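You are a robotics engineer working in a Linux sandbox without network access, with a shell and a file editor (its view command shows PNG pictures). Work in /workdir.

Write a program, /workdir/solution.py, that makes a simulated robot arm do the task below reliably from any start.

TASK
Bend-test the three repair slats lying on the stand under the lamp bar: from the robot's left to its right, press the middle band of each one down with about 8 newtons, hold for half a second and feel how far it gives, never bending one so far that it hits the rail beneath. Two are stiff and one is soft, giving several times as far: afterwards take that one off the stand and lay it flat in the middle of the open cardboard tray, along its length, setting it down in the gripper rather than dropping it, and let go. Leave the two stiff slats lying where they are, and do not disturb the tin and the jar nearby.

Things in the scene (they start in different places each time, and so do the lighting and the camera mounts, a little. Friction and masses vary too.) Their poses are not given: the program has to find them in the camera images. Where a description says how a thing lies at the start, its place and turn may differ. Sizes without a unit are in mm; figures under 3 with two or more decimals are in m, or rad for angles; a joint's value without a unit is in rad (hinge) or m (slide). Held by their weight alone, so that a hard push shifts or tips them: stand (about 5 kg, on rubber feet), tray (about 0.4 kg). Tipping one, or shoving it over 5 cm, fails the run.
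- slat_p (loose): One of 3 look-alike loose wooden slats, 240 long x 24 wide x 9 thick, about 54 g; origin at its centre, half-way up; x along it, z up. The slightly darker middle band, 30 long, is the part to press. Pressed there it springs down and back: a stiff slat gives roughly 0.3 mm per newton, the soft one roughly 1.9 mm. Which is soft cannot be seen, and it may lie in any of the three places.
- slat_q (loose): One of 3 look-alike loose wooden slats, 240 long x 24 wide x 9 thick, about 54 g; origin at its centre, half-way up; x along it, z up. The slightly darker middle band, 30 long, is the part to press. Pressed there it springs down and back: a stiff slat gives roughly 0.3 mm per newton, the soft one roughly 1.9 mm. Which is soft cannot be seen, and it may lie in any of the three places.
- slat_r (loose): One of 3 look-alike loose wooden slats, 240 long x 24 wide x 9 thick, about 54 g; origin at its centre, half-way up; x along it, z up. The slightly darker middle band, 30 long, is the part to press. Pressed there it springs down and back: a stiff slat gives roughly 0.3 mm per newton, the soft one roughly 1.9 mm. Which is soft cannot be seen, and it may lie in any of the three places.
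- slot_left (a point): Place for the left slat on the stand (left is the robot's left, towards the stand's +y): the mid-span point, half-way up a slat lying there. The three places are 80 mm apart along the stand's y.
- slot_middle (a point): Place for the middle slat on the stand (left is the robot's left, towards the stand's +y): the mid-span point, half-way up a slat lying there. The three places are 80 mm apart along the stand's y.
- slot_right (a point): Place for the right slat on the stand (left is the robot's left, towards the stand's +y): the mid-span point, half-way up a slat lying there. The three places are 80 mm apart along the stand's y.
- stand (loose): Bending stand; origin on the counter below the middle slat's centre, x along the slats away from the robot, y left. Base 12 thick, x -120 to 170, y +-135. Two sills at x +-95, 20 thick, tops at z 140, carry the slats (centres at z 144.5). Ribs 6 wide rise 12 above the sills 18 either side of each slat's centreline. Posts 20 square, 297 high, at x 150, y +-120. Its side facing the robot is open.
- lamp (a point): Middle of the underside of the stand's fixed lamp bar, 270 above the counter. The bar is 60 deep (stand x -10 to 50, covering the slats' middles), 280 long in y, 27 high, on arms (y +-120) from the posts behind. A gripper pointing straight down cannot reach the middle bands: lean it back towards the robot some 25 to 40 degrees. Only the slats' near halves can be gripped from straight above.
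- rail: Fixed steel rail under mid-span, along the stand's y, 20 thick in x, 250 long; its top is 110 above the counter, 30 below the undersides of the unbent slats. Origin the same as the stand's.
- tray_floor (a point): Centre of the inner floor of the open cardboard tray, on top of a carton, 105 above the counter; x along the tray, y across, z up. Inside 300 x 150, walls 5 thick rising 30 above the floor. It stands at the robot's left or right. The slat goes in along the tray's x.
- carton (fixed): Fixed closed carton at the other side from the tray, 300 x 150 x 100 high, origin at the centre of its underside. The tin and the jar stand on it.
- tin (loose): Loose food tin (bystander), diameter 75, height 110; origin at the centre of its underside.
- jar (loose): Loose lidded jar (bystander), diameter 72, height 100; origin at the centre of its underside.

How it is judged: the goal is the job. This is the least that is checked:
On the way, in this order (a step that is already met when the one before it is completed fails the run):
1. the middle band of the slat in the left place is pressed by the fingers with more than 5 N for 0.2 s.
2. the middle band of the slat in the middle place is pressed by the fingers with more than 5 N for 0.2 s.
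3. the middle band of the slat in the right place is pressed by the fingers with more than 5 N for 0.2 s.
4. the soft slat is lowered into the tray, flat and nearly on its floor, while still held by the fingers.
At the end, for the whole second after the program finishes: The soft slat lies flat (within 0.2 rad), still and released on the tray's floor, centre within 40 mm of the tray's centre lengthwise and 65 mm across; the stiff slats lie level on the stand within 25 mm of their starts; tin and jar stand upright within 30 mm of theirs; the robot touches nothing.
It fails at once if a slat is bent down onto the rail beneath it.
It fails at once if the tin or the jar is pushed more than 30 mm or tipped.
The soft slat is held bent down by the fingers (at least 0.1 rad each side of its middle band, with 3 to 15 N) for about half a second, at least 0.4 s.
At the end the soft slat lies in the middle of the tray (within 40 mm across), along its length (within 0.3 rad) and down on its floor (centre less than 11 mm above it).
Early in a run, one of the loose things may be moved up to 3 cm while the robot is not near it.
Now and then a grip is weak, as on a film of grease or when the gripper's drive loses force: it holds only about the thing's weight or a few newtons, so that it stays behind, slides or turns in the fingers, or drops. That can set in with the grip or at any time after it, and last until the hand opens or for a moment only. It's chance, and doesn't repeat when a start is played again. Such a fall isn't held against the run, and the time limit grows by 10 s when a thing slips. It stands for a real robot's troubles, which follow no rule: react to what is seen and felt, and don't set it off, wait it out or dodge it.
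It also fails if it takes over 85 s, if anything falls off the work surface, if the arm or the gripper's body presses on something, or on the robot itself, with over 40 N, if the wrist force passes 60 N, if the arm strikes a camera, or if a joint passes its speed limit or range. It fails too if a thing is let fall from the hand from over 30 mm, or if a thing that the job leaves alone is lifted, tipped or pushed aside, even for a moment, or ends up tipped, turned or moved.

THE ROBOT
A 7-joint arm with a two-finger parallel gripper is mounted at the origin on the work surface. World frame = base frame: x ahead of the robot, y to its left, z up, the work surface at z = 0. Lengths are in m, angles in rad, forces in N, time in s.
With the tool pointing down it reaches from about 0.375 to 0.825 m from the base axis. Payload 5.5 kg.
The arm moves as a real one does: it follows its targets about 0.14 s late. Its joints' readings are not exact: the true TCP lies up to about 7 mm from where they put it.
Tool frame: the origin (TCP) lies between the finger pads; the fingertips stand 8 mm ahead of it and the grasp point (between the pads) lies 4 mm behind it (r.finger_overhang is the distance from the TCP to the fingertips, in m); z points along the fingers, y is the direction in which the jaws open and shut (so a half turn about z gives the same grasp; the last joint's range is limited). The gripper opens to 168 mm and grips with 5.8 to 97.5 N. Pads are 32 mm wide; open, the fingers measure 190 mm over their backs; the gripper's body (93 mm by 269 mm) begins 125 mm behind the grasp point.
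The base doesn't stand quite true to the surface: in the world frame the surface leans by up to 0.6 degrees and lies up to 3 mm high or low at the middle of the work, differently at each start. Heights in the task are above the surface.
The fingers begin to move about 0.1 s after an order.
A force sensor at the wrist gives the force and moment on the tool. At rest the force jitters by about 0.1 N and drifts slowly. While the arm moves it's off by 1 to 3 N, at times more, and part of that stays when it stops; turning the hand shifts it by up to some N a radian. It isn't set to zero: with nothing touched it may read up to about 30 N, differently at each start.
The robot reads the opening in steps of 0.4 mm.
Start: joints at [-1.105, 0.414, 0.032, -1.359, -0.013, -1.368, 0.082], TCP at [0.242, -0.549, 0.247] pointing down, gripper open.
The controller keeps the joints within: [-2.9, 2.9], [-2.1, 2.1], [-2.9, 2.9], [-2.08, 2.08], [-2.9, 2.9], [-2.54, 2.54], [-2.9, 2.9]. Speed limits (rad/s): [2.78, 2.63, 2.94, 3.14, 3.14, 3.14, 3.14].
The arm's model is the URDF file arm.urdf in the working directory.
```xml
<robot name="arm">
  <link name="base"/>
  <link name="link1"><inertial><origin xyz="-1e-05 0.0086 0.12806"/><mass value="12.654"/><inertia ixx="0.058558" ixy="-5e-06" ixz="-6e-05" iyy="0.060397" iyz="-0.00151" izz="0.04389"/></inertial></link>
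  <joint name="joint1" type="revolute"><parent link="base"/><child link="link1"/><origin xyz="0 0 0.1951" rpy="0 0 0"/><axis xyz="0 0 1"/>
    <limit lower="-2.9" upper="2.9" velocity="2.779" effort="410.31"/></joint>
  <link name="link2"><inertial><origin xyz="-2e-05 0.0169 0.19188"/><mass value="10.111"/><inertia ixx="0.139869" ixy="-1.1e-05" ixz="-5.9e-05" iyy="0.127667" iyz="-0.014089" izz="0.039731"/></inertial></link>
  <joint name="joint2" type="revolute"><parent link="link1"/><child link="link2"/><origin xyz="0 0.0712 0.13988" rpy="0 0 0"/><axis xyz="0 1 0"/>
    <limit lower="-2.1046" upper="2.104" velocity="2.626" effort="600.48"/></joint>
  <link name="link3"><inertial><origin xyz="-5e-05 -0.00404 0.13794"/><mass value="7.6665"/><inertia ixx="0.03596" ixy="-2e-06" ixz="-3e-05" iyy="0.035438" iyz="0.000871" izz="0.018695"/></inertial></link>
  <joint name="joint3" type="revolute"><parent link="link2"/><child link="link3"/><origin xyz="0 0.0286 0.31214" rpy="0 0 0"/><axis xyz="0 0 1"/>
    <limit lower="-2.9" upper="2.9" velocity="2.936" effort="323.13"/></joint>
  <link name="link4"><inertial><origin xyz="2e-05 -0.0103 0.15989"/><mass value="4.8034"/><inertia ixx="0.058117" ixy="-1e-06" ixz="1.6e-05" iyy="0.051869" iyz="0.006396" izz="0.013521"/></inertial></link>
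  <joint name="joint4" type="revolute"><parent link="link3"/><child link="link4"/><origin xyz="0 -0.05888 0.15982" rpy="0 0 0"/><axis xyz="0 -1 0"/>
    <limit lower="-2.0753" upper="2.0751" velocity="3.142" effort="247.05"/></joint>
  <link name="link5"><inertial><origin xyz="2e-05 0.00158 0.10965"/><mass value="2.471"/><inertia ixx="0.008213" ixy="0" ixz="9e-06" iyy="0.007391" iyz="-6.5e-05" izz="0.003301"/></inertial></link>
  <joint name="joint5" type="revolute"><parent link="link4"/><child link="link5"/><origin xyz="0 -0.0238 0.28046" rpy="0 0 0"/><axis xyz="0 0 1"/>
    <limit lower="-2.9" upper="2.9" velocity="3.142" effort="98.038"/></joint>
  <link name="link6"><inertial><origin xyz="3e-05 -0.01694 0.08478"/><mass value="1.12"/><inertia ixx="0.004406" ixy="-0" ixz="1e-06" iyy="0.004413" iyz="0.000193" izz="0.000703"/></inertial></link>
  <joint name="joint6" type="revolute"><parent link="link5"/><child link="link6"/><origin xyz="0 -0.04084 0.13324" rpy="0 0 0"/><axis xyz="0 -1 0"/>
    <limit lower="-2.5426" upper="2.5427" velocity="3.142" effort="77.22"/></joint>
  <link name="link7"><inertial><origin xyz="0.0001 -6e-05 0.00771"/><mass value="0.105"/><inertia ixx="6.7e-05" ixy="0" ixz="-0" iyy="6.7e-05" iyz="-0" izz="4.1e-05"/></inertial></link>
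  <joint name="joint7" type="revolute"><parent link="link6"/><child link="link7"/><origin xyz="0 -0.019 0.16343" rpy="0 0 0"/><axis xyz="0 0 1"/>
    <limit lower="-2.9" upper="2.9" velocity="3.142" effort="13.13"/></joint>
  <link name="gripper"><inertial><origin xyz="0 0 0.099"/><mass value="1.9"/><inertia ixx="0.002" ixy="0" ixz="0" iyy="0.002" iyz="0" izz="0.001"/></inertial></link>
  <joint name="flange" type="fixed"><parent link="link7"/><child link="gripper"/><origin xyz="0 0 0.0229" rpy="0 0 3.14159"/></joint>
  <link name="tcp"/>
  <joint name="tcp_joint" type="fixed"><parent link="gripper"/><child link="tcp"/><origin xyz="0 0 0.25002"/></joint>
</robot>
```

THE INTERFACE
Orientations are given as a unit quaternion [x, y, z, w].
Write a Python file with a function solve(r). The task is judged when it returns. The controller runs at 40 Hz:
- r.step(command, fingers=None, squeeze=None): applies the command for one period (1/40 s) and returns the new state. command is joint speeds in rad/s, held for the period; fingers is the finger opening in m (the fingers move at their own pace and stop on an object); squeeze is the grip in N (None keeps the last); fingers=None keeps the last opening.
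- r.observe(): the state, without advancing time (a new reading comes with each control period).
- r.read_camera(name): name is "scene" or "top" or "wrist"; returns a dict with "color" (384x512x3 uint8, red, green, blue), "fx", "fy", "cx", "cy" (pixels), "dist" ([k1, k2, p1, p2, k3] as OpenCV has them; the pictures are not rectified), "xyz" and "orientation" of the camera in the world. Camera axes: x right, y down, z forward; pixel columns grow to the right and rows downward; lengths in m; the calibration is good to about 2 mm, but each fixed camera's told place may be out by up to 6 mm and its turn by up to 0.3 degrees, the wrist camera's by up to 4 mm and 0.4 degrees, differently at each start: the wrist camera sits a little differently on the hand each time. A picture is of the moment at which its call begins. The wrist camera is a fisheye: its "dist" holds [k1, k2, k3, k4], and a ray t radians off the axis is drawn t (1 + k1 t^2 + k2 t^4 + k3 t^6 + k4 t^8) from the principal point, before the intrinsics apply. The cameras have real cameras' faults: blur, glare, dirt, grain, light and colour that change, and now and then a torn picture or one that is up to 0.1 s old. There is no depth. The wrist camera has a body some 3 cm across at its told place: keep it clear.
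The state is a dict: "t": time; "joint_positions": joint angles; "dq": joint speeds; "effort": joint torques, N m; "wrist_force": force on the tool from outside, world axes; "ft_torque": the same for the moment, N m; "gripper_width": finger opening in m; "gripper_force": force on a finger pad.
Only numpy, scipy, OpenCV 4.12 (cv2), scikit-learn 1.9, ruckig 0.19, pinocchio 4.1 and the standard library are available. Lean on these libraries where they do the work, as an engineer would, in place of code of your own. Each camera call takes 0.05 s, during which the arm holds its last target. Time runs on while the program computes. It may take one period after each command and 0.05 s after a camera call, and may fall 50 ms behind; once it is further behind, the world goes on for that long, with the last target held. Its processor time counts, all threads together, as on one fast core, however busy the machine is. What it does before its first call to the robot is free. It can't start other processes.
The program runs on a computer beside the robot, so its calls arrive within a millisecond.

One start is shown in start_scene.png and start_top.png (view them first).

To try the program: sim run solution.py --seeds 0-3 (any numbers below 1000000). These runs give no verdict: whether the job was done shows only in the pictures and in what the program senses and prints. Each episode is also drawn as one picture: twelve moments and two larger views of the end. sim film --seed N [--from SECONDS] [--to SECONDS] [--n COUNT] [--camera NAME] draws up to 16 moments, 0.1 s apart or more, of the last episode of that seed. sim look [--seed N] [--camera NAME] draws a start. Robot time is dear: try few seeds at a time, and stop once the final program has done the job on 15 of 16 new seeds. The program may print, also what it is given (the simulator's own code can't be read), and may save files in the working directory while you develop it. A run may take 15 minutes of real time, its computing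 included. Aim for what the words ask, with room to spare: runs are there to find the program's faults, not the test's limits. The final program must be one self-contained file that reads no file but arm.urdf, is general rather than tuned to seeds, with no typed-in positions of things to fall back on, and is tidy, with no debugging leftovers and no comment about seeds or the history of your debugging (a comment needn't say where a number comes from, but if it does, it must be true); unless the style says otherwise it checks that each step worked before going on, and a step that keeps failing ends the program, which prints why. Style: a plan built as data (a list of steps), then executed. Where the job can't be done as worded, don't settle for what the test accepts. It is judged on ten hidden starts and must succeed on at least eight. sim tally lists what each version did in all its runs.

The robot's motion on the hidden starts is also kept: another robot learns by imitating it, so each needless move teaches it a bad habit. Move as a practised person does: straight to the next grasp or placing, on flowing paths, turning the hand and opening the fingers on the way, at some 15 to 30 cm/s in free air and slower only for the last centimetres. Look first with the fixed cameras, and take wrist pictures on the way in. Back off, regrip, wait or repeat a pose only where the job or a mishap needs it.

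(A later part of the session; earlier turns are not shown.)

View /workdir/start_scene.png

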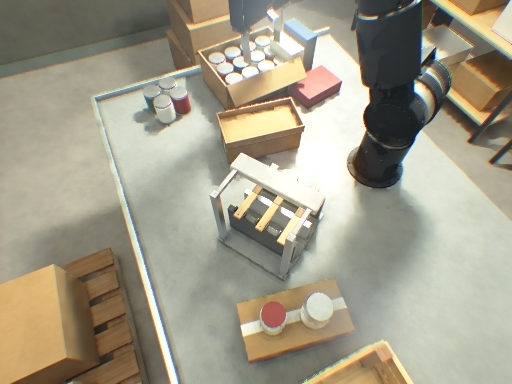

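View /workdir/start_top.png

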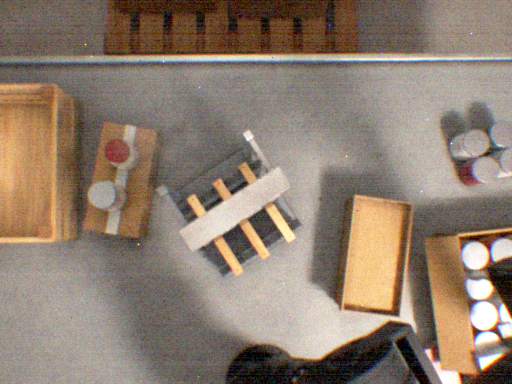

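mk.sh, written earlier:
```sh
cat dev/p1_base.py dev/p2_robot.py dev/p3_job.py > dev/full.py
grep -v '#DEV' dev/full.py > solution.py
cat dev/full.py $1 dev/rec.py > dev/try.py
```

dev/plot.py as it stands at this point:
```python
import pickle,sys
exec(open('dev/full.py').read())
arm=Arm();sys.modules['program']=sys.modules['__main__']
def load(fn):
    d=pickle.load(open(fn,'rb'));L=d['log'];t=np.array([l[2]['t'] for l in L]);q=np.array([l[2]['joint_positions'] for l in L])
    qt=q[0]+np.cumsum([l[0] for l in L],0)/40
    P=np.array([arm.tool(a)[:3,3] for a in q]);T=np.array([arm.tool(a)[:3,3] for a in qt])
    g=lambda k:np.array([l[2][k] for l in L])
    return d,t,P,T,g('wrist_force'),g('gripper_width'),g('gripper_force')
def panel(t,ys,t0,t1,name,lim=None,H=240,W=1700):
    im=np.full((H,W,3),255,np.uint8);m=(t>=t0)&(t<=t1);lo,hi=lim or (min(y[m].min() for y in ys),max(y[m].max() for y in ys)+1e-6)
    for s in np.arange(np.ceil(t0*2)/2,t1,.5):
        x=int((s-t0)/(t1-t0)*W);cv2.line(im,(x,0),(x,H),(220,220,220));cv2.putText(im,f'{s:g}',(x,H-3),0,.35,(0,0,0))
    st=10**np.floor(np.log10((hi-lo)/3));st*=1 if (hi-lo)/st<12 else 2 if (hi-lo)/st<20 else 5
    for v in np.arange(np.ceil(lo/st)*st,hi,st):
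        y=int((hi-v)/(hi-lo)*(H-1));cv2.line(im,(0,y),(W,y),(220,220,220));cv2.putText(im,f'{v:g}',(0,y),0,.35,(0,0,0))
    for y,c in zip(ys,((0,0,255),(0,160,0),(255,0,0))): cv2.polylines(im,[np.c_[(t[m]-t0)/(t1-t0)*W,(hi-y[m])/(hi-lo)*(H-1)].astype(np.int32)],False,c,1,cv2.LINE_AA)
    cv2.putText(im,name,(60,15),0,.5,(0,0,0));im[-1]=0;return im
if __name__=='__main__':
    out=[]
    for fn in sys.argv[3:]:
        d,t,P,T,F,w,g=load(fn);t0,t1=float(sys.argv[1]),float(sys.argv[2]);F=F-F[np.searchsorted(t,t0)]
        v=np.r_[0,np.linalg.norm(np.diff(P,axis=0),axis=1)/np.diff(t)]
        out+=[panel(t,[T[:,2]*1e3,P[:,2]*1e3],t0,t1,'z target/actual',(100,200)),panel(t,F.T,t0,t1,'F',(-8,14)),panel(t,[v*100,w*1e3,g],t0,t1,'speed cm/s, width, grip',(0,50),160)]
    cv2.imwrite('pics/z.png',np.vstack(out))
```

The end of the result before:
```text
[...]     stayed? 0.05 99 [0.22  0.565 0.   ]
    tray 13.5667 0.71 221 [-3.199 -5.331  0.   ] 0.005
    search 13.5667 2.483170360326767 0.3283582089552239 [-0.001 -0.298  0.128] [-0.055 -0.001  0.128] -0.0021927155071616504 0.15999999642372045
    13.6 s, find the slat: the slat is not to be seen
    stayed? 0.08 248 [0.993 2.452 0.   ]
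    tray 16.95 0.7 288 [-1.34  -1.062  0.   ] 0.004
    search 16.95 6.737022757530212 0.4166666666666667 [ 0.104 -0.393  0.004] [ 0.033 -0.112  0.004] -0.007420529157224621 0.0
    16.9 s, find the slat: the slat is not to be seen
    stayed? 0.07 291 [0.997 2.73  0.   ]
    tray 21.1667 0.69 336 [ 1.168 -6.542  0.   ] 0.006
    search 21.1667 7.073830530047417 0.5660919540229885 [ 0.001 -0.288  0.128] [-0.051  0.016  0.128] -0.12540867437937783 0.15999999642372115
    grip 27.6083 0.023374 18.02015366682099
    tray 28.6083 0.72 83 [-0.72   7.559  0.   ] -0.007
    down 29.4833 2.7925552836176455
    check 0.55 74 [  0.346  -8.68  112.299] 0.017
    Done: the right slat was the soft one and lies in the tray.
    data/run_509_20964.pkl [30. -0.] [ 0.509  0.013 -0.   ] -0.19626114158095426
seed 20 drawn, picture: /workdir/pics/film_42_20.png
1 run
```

```bash
cd /workdir && sh dev/mk.sh && grep -n 'DEV\|seed' solution.py; awk 'length>110' solution.py; md5sum solution.py; sim run solution.py --seeds 2000-2007
```

```text
be386f7f16b1dfd3a5719cf0a20dbde8  solution.py
seed 2000: ran (17.53 s, 0.16 s of it while the program computed)
  peaks (forces smoothed over 0.04 s; joint_speed as a share of its limit): {'wrist_N': 25.38, 'joint_speed': 0.47}
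  printed:
    give in mm/N: left 2.69, middle 0.46, right 0.46
    Done: the left slat was the soft one and lies in the tray.
seed 2001: ran (18.09 s, 0.17 s of it while the program computed)
  peaks (forces smoothed over 0.04 s; joint_speed as a share of its limit): {'wrist_N': 9.19, 'joint_speed': 0.44}
  printed:
    give in mm/N: left 2.71, middle 0.45, right 0.45
    Done: the left slat was the soft one and lies in the tray.
seed 2002: ran (17.42 s, 0.17 s of it while the program computed)
  peaks (forces smoothed over 0.04 s; joint_speed as a share of its limit): {'wrist_N': 9.18, 'joint_speed': 0.59}
  printed:
    give in mm/N: left 0.45, middle 0.46, right 2.72
    Done: the right slat was the soft one and lies in the tray.
seed 2003: ran (17.87 s, 0.17 s of it while the program computed)
  peaks (forces smoothed over 0.04 s; joint_speed as a share of its limit): {'wrist_N': 18.28, 'joint_speed': 0.51}
  printed:
    give in mm/N: left 2.80, middle 0.45, right 0.45
    Done: the left slat was the soft one and lies in the tray.
seed 2004: ran (17.57 s, 0.17 s of it while the program computed)
  peaks (forces smoothed over 0.04 s; joint_speed as a share of its limit): {'wrist_N': 16.95, 'joint_speed': 0.51}
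  printed:
    give in mm/N: left 0.45, middle 2.73, right 0.46
    Done: the middle slat was the soft one and lies in the tray.
seed 2005: ran (18.55 s, 0.17 s of it while the program computed)
  peaks (forces smoothed over 0.04 s; joint_speed as a share of its limit): {'wrist_N': 19.71, 'joint_speed': 0.61}
  printed:
    give in mm/N: left 0.45, middle 2.72, right 0.46
    Done: the middle slat was the soft one and lies in the tray.
seed 2006: ran (20.32 s, 0.17 s of it while the program computed)
  peaks (forces smoothed over 0.04 s; joint_speed as a share of its limit): {'wrist_N': 19.03, 'joint_speed': 0.45}
  printed:
    give in mm/N: left 0.46, middle 2.74, right 0.46
    12.6 s, carry the slat to the tray: the slat slipped out of the fingers
    Done: the middle slat was the soft one and lies in the tray.
seed 2007: ran (17.6 s, 0.17 s of it while the program computed)
  peaks (forces smoothed over 0.04 s; joint_speed as a share of its limit): {'wrist_N': 12.95, 'joint_speed': 0.44}
  printed:
    give in mm/N: left 0.46, middle 2.75, right 0.46
    Done: the middle slat was the soft one and lies in the tray.
seed 2000 drawn, picture: /workdir/pics/film_50_2000.png
seed 2001 drawn, picture: /workdir/pics/film_50_2001.png
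seed 2002 drawn, picture: /workdir/pics/film_50_2002.png
seed 2003 drawn, picture: /workdir/pics/film_50_2003.png
seed 2004 drawn, picture: /workdir/pics/film_50_2004.png
seed 2005 drawn, picture: /workdir/pics/film_50_2005.png
seed 2006 drawn, picture: /workdir/pics/film_50_2006.png
seed 2007 drawn, picture: /workdir/pics/film_50_2007.png
8 run
```

```bash
cd /workdir && cat > dev/ends.py <<'E'
import cv2,numpy as np,sys
ims=[cv2.imread(f)[675:] for f in sys.argv[1:]]
cv2.imwrite('pics/t.png',cv2.resize(np.vstack([np.hstack(ims[i:i+2]) for i in range(0,len(ims),2)]),None,fx=.8,fy=.8,interpolation=cv2.INTER_AREA))
E
python3 dev/ends.py pics/film_50_200?.png; sim tally | tail -3; sim film --seed 2006 --from 11.5 --to 20 --n 16 --camera wrist
```

View /workdir/pics/t.png

```text
version 22, dev/try.py: 1 runs, on seeds 37; peak wrist force 11 N, highest fall 70 mm, largest shift of a thing to be left alone 6 mm
version 23, dev/try.py: 1 runs, on seeds 20; peak wrist force 14 N, highest fall 36 mm, largest shift of a thing to be left alone 7 mm
version 24, solution.py as it stands: 8 runs, on seeds 2000-2007; peak wrist force 25 N, highest fall 1 mm, largest shift of a thing to be left alone 7 mm
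picture: /workdir/pics/part_3_2006.png
```

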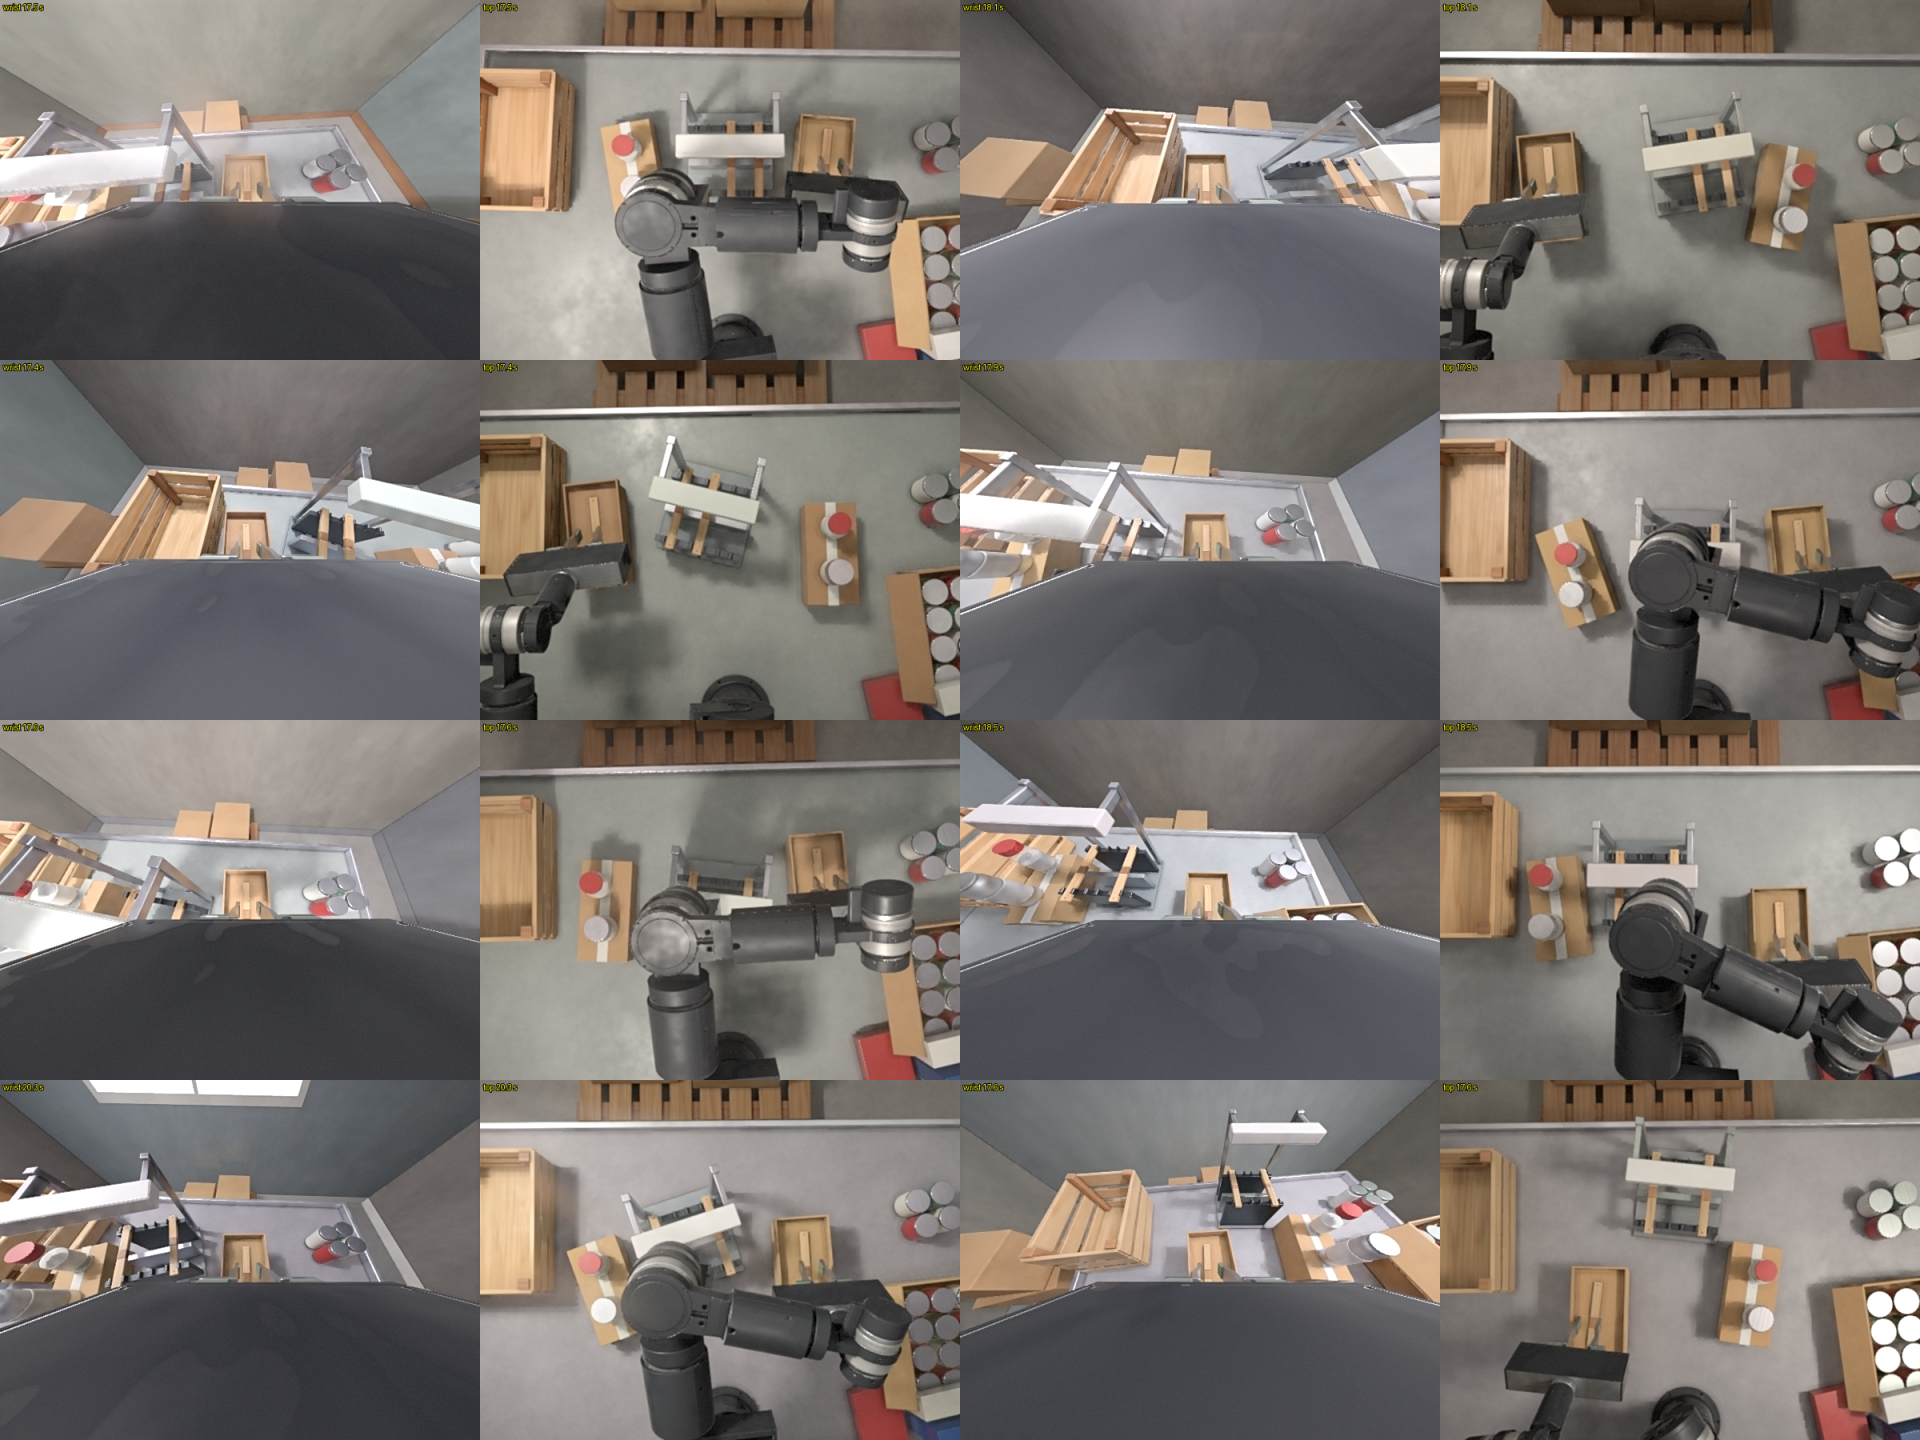

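```bash
cd /workdir && sim run solution.py --seeds 2008-2015; sim run dev/try.py --seeds 2000 | grep -v 'shifts\|stand [0-9]'; python3 dev/plot.py 0.3 17 $(ls -t data/run_* | head -1); python3 dev/ends.py $(ls pics/film_*_200[89].png pics/film_*_201[0-5].png)
```

View /workdir/pics/t.png

View /workdir/pics/z.png

```text
seed 2008: ran (17.17 s, 0.17 s of it while the program computed)
  peaks (forces smoothed over 0.04 s; joint_speed as a share of its limit): {'wrist_N': 23.53, 'joint_speed': 0.41}
  printed:
    give in mm/N: left 0.46, middle 0.45, right 2.71
    Done: the right slat was the soft one and lies in the tray.
seed 2009: ran (18.26 s, 0.16 s of it while the program computed)
  peaks (forces smoothed over 0.04 s; joint_speed as a share of its limit): {'wrist_N': 8.68, 'joint_speed': 0.54}
  printed:
    give in mm/N: left 2.70, middle 0.46, right 0.46
    Done: the left slat was the soft one and lies in the tray.
seed 2010: ran (17.22 s, 0.17 s of it while the program computed)
  peaks (forces smoothed over 0.04 s; joint_speed as a share of its limit): {'wrist_N': 8.87, 'joint_speed': 0.46}
  printed:
    give in mm/N: left 2.76, middle 0.45, right 0.45
    Done: the left slat was the soft one and lies in the tray.
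seed 2011: ran (18.04 s, 0.17 s of it while the program computed)
  peaks (forces smoothed over 0.04 s; joint_speed as a share of its limit): {'wrist_N': 18.32, 'joint_speed': 0.52}
  printed:
    give in mm/N: left 2.73, middle 0.45, right 0.46
    Done: the left slat was the soft one and lies in the tray.
seed 2012: ran (18.15 s, 0.15 s of it while the program computed)
  peaks (forces smoothed over 0.04 s; joint_speed as a share of its limit): {'wrist_N': 9.21, 'joint_speed': 0.53}
  printed:
    give in mm/N: left 2.77, middle 0.45, right 0.46
    Done: the left slat was the soft one and lies in the tray.
seed 2013: ran (18.07 s, 0.15 s of it while the program computed)
  peaks (forces smoothed over 0.04 s; joint_speed as a share of its limit): {'wrist_N': 24.69, 'joint_speed': 0.5}
  printed:
    give in mm/N: left 2.73, middle 0.45, right 0.46
    Done: the left slat was the soft one and lies in the tray.
seed 2014: ran (18.42 s, 0.15 s of it while the program computed)
  peaks (forces smoothed over 0.04 s; joint_speed as a share of its limit): {'wrist_N': 13.33, 'joint_speed': 0.4}
  printed:
    give in mm/N: left 0.46, middle 2.69, right 0.45
    Done: the middle slat was the soft one and lies in the tray.
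seed 2015: ran (17.15 s, 0.15 s of it while the program computed)
  peaks (forces smoothed over 0.04 s; joint_speed as a share of its limit): {'wrist_N': 27.99, 'joint_speed': 0.38}
  printed:
    give in mm/N: left 0.45, middle 0.45, right 2.67
    Done: the right slat was the soft one and lies in the tray.
seed 2008 drawn, picture: /workdir/pics/film_58_2008.png
seed 2009 drawn, picture: /workdir/pics/film_58_2009.png
seed 2010 drawn, picture: /workdir/pics/film_58_2010.png
seed 2011 drawn, picture: /workdir/pics/film_58_2011.png
seed 2012 drawn, picture: /workdir/pics/film_58_2012.png
seed 2013 drawn, picture: /workdir/pics/film_58_2013.png
seed 2014 drawn, picture: /workdir/pics/film_58_2014.png
seed 2015 drawn, picture: /workdir/pics/film_58_2015.png
8 run
seed 2000: ran (20.13 s, 0.16 s of it while the program computed)
  peaks (forces smoothed over 0.04 s; joint_speed as a share of its limit): {'wrist_N': 28.07, 'joint_speed': 0.47}
  printed:
    survey [0.871 0.644 0.932] [0.577 0.023] [ 0.546 -0.244] [0.546 0.316]
    pads [-0.283 -1.362 -0.619] 0.6041666666666666
    press left 6.0083 [ 2.691 -2.727  7.903  7.903  8.733 21.272]
    press middle 8.2333 [0.456 0.678 8.099 8.097 7.372 3.689]
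    tray 9.9583 0.79 215 [ 17.361 -11.558   0.   ] -0.003
    press right 10.2583 [0.457 0.656 8.705 8.702 7.988 3.976]
    give in mm/N: left 2.69, middle 0.46, right 0.46
    grip 12.2083 0.023374 18.025532828930864
    12.6 s, carry the slat to the tray: the slat slipped out of the fingers
    stayed? 0.67 69 [-1.806  3.089  0.   ]
    grip 14.8333 0.023374 18.013272285461426
    tray 16.6333 0.61 76 [-1.565  5.113  0.   ] -0.002
    down 17.8083 2.466197811678797
    check 0.9 62 [ -2.946  -6.027 111.296] -0.007
    Done: the left slat was the soft one and lies in the tray.
    data/run_575_21155.pkl [30.078 -0.098] [0.575 0.02  0.001] 0.03414861998747759
seed 2000 drawn, picture: /workdir/pics/film_59_2000.png
1 run
```

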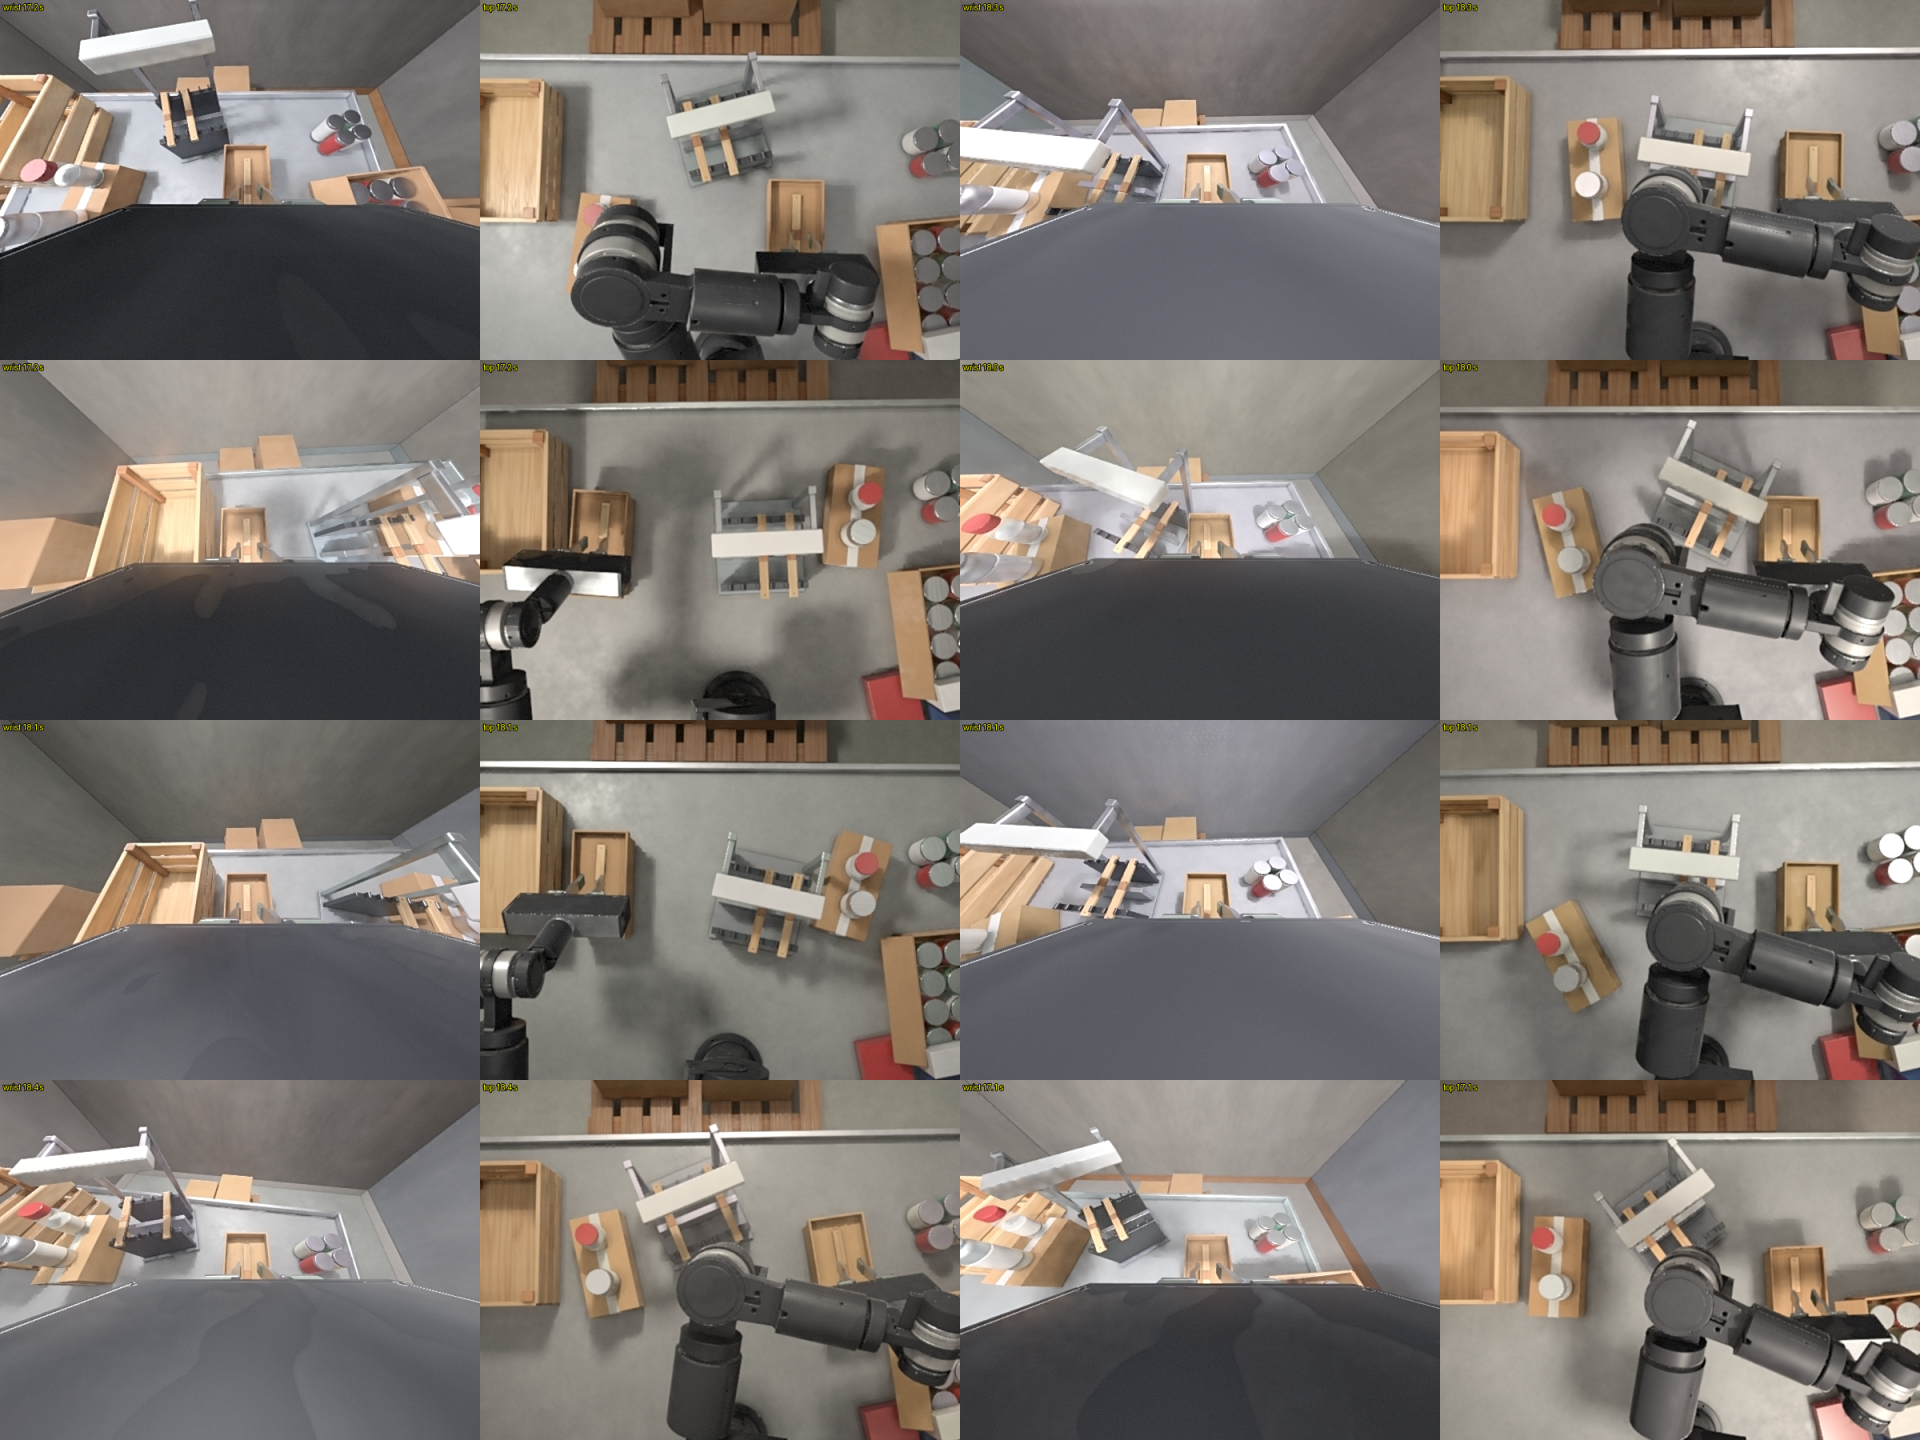

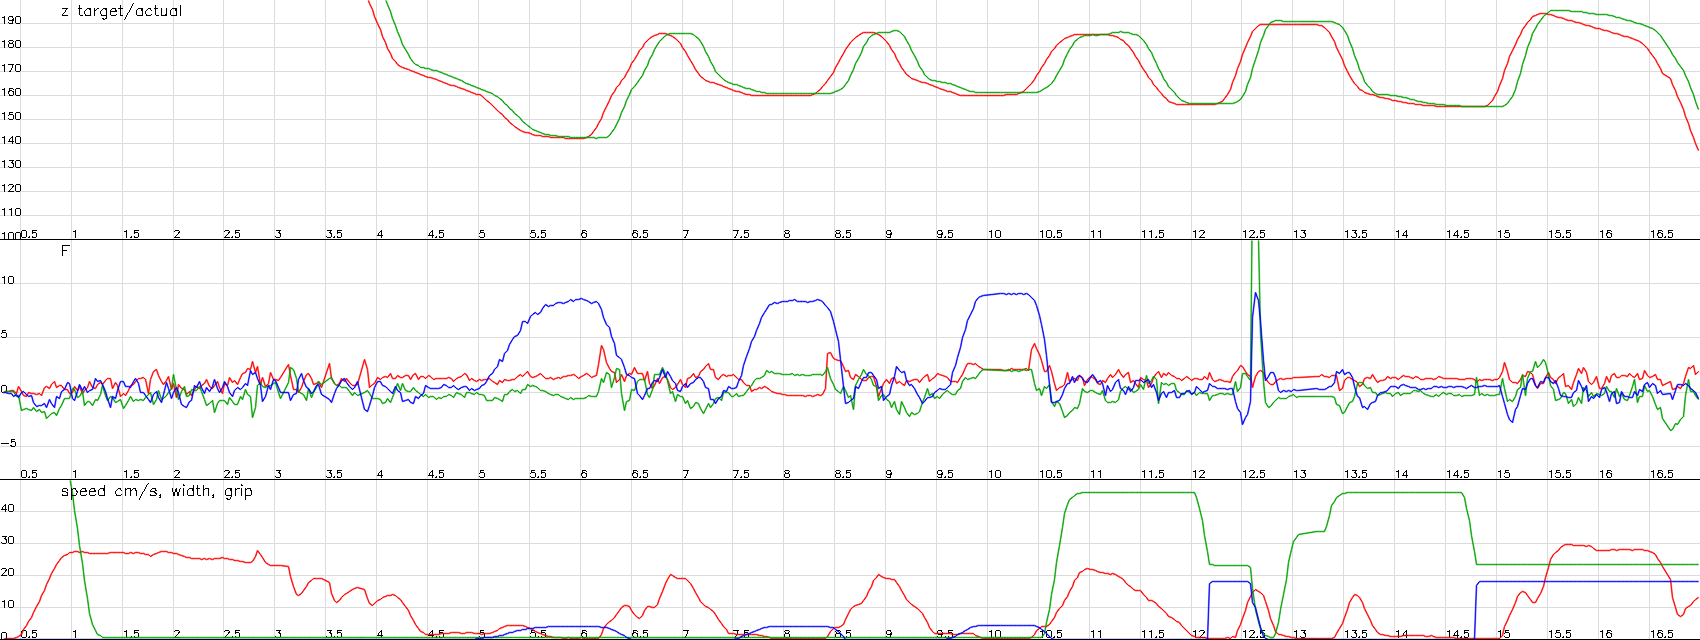

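```bash
cd /workdir && cat > /tmp/c.py <<'E'
import sys;sys.argv=sys.argv[:1]
exec(open('dev/plot.py').read().split("if __name__")[0])
d,t,P,T,F,w,g=load('data/run_575_21155.pkl');n=np.linalg.norm(F-np.median(F,0),axis=1)
for a,b in((0,5),(12,13),(13,17),(17,19)): m=(t>a)&(t<b);print(a,b,n[m].max().round(1),t[m][n[m].argmax()])
on=(2*g>7)&(w<.005);e=np.flatnonzero(np.diff(on.astype(int)));print([round(t[b]-t[a],2) for a,b in zip(e[::2],e[1::2])])
E
python3 /tmp/c.py; sim tally | tail -4; md5sum solution.py; grep -n 'open(\|DEV\|seed' solution.py
```

```text
0 5 3.0 0.7583
12 13 22.1 12.6333
13 17 3.6 16.7333
17 19 30.0 17.6583
[np.float64(0.73), np.float64(0.7), np.float64(0.68), np.float64(0.02)]
version 22, dev/try.py: 1 runs, on seeds 37; peak wrist force 11 N, highest fall 70 mm, largest shift of a thing to be left alone 6 mm
version 23, dev/try.py: 1 runs, on seeds 20; peak wrist force 14 N, highest fall 36 mm, largest shift of a thing to be left alone 7 mm
version 24, solution.py as it stands: 16 runs, on seeds 2000-2015; peak wrist force 28 N, highest fall 1 mm, largest shift of a thing to be left alone 7 mm
version 25, dev/try.py: 1 runs, on seeds 2000; peak wrist force 28 N, highest fall 5 mm, largest shift of a thing to be left alone 6 mm
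be386f7f16b1dfd3a5719cf0a20dbde8  solution.py
```

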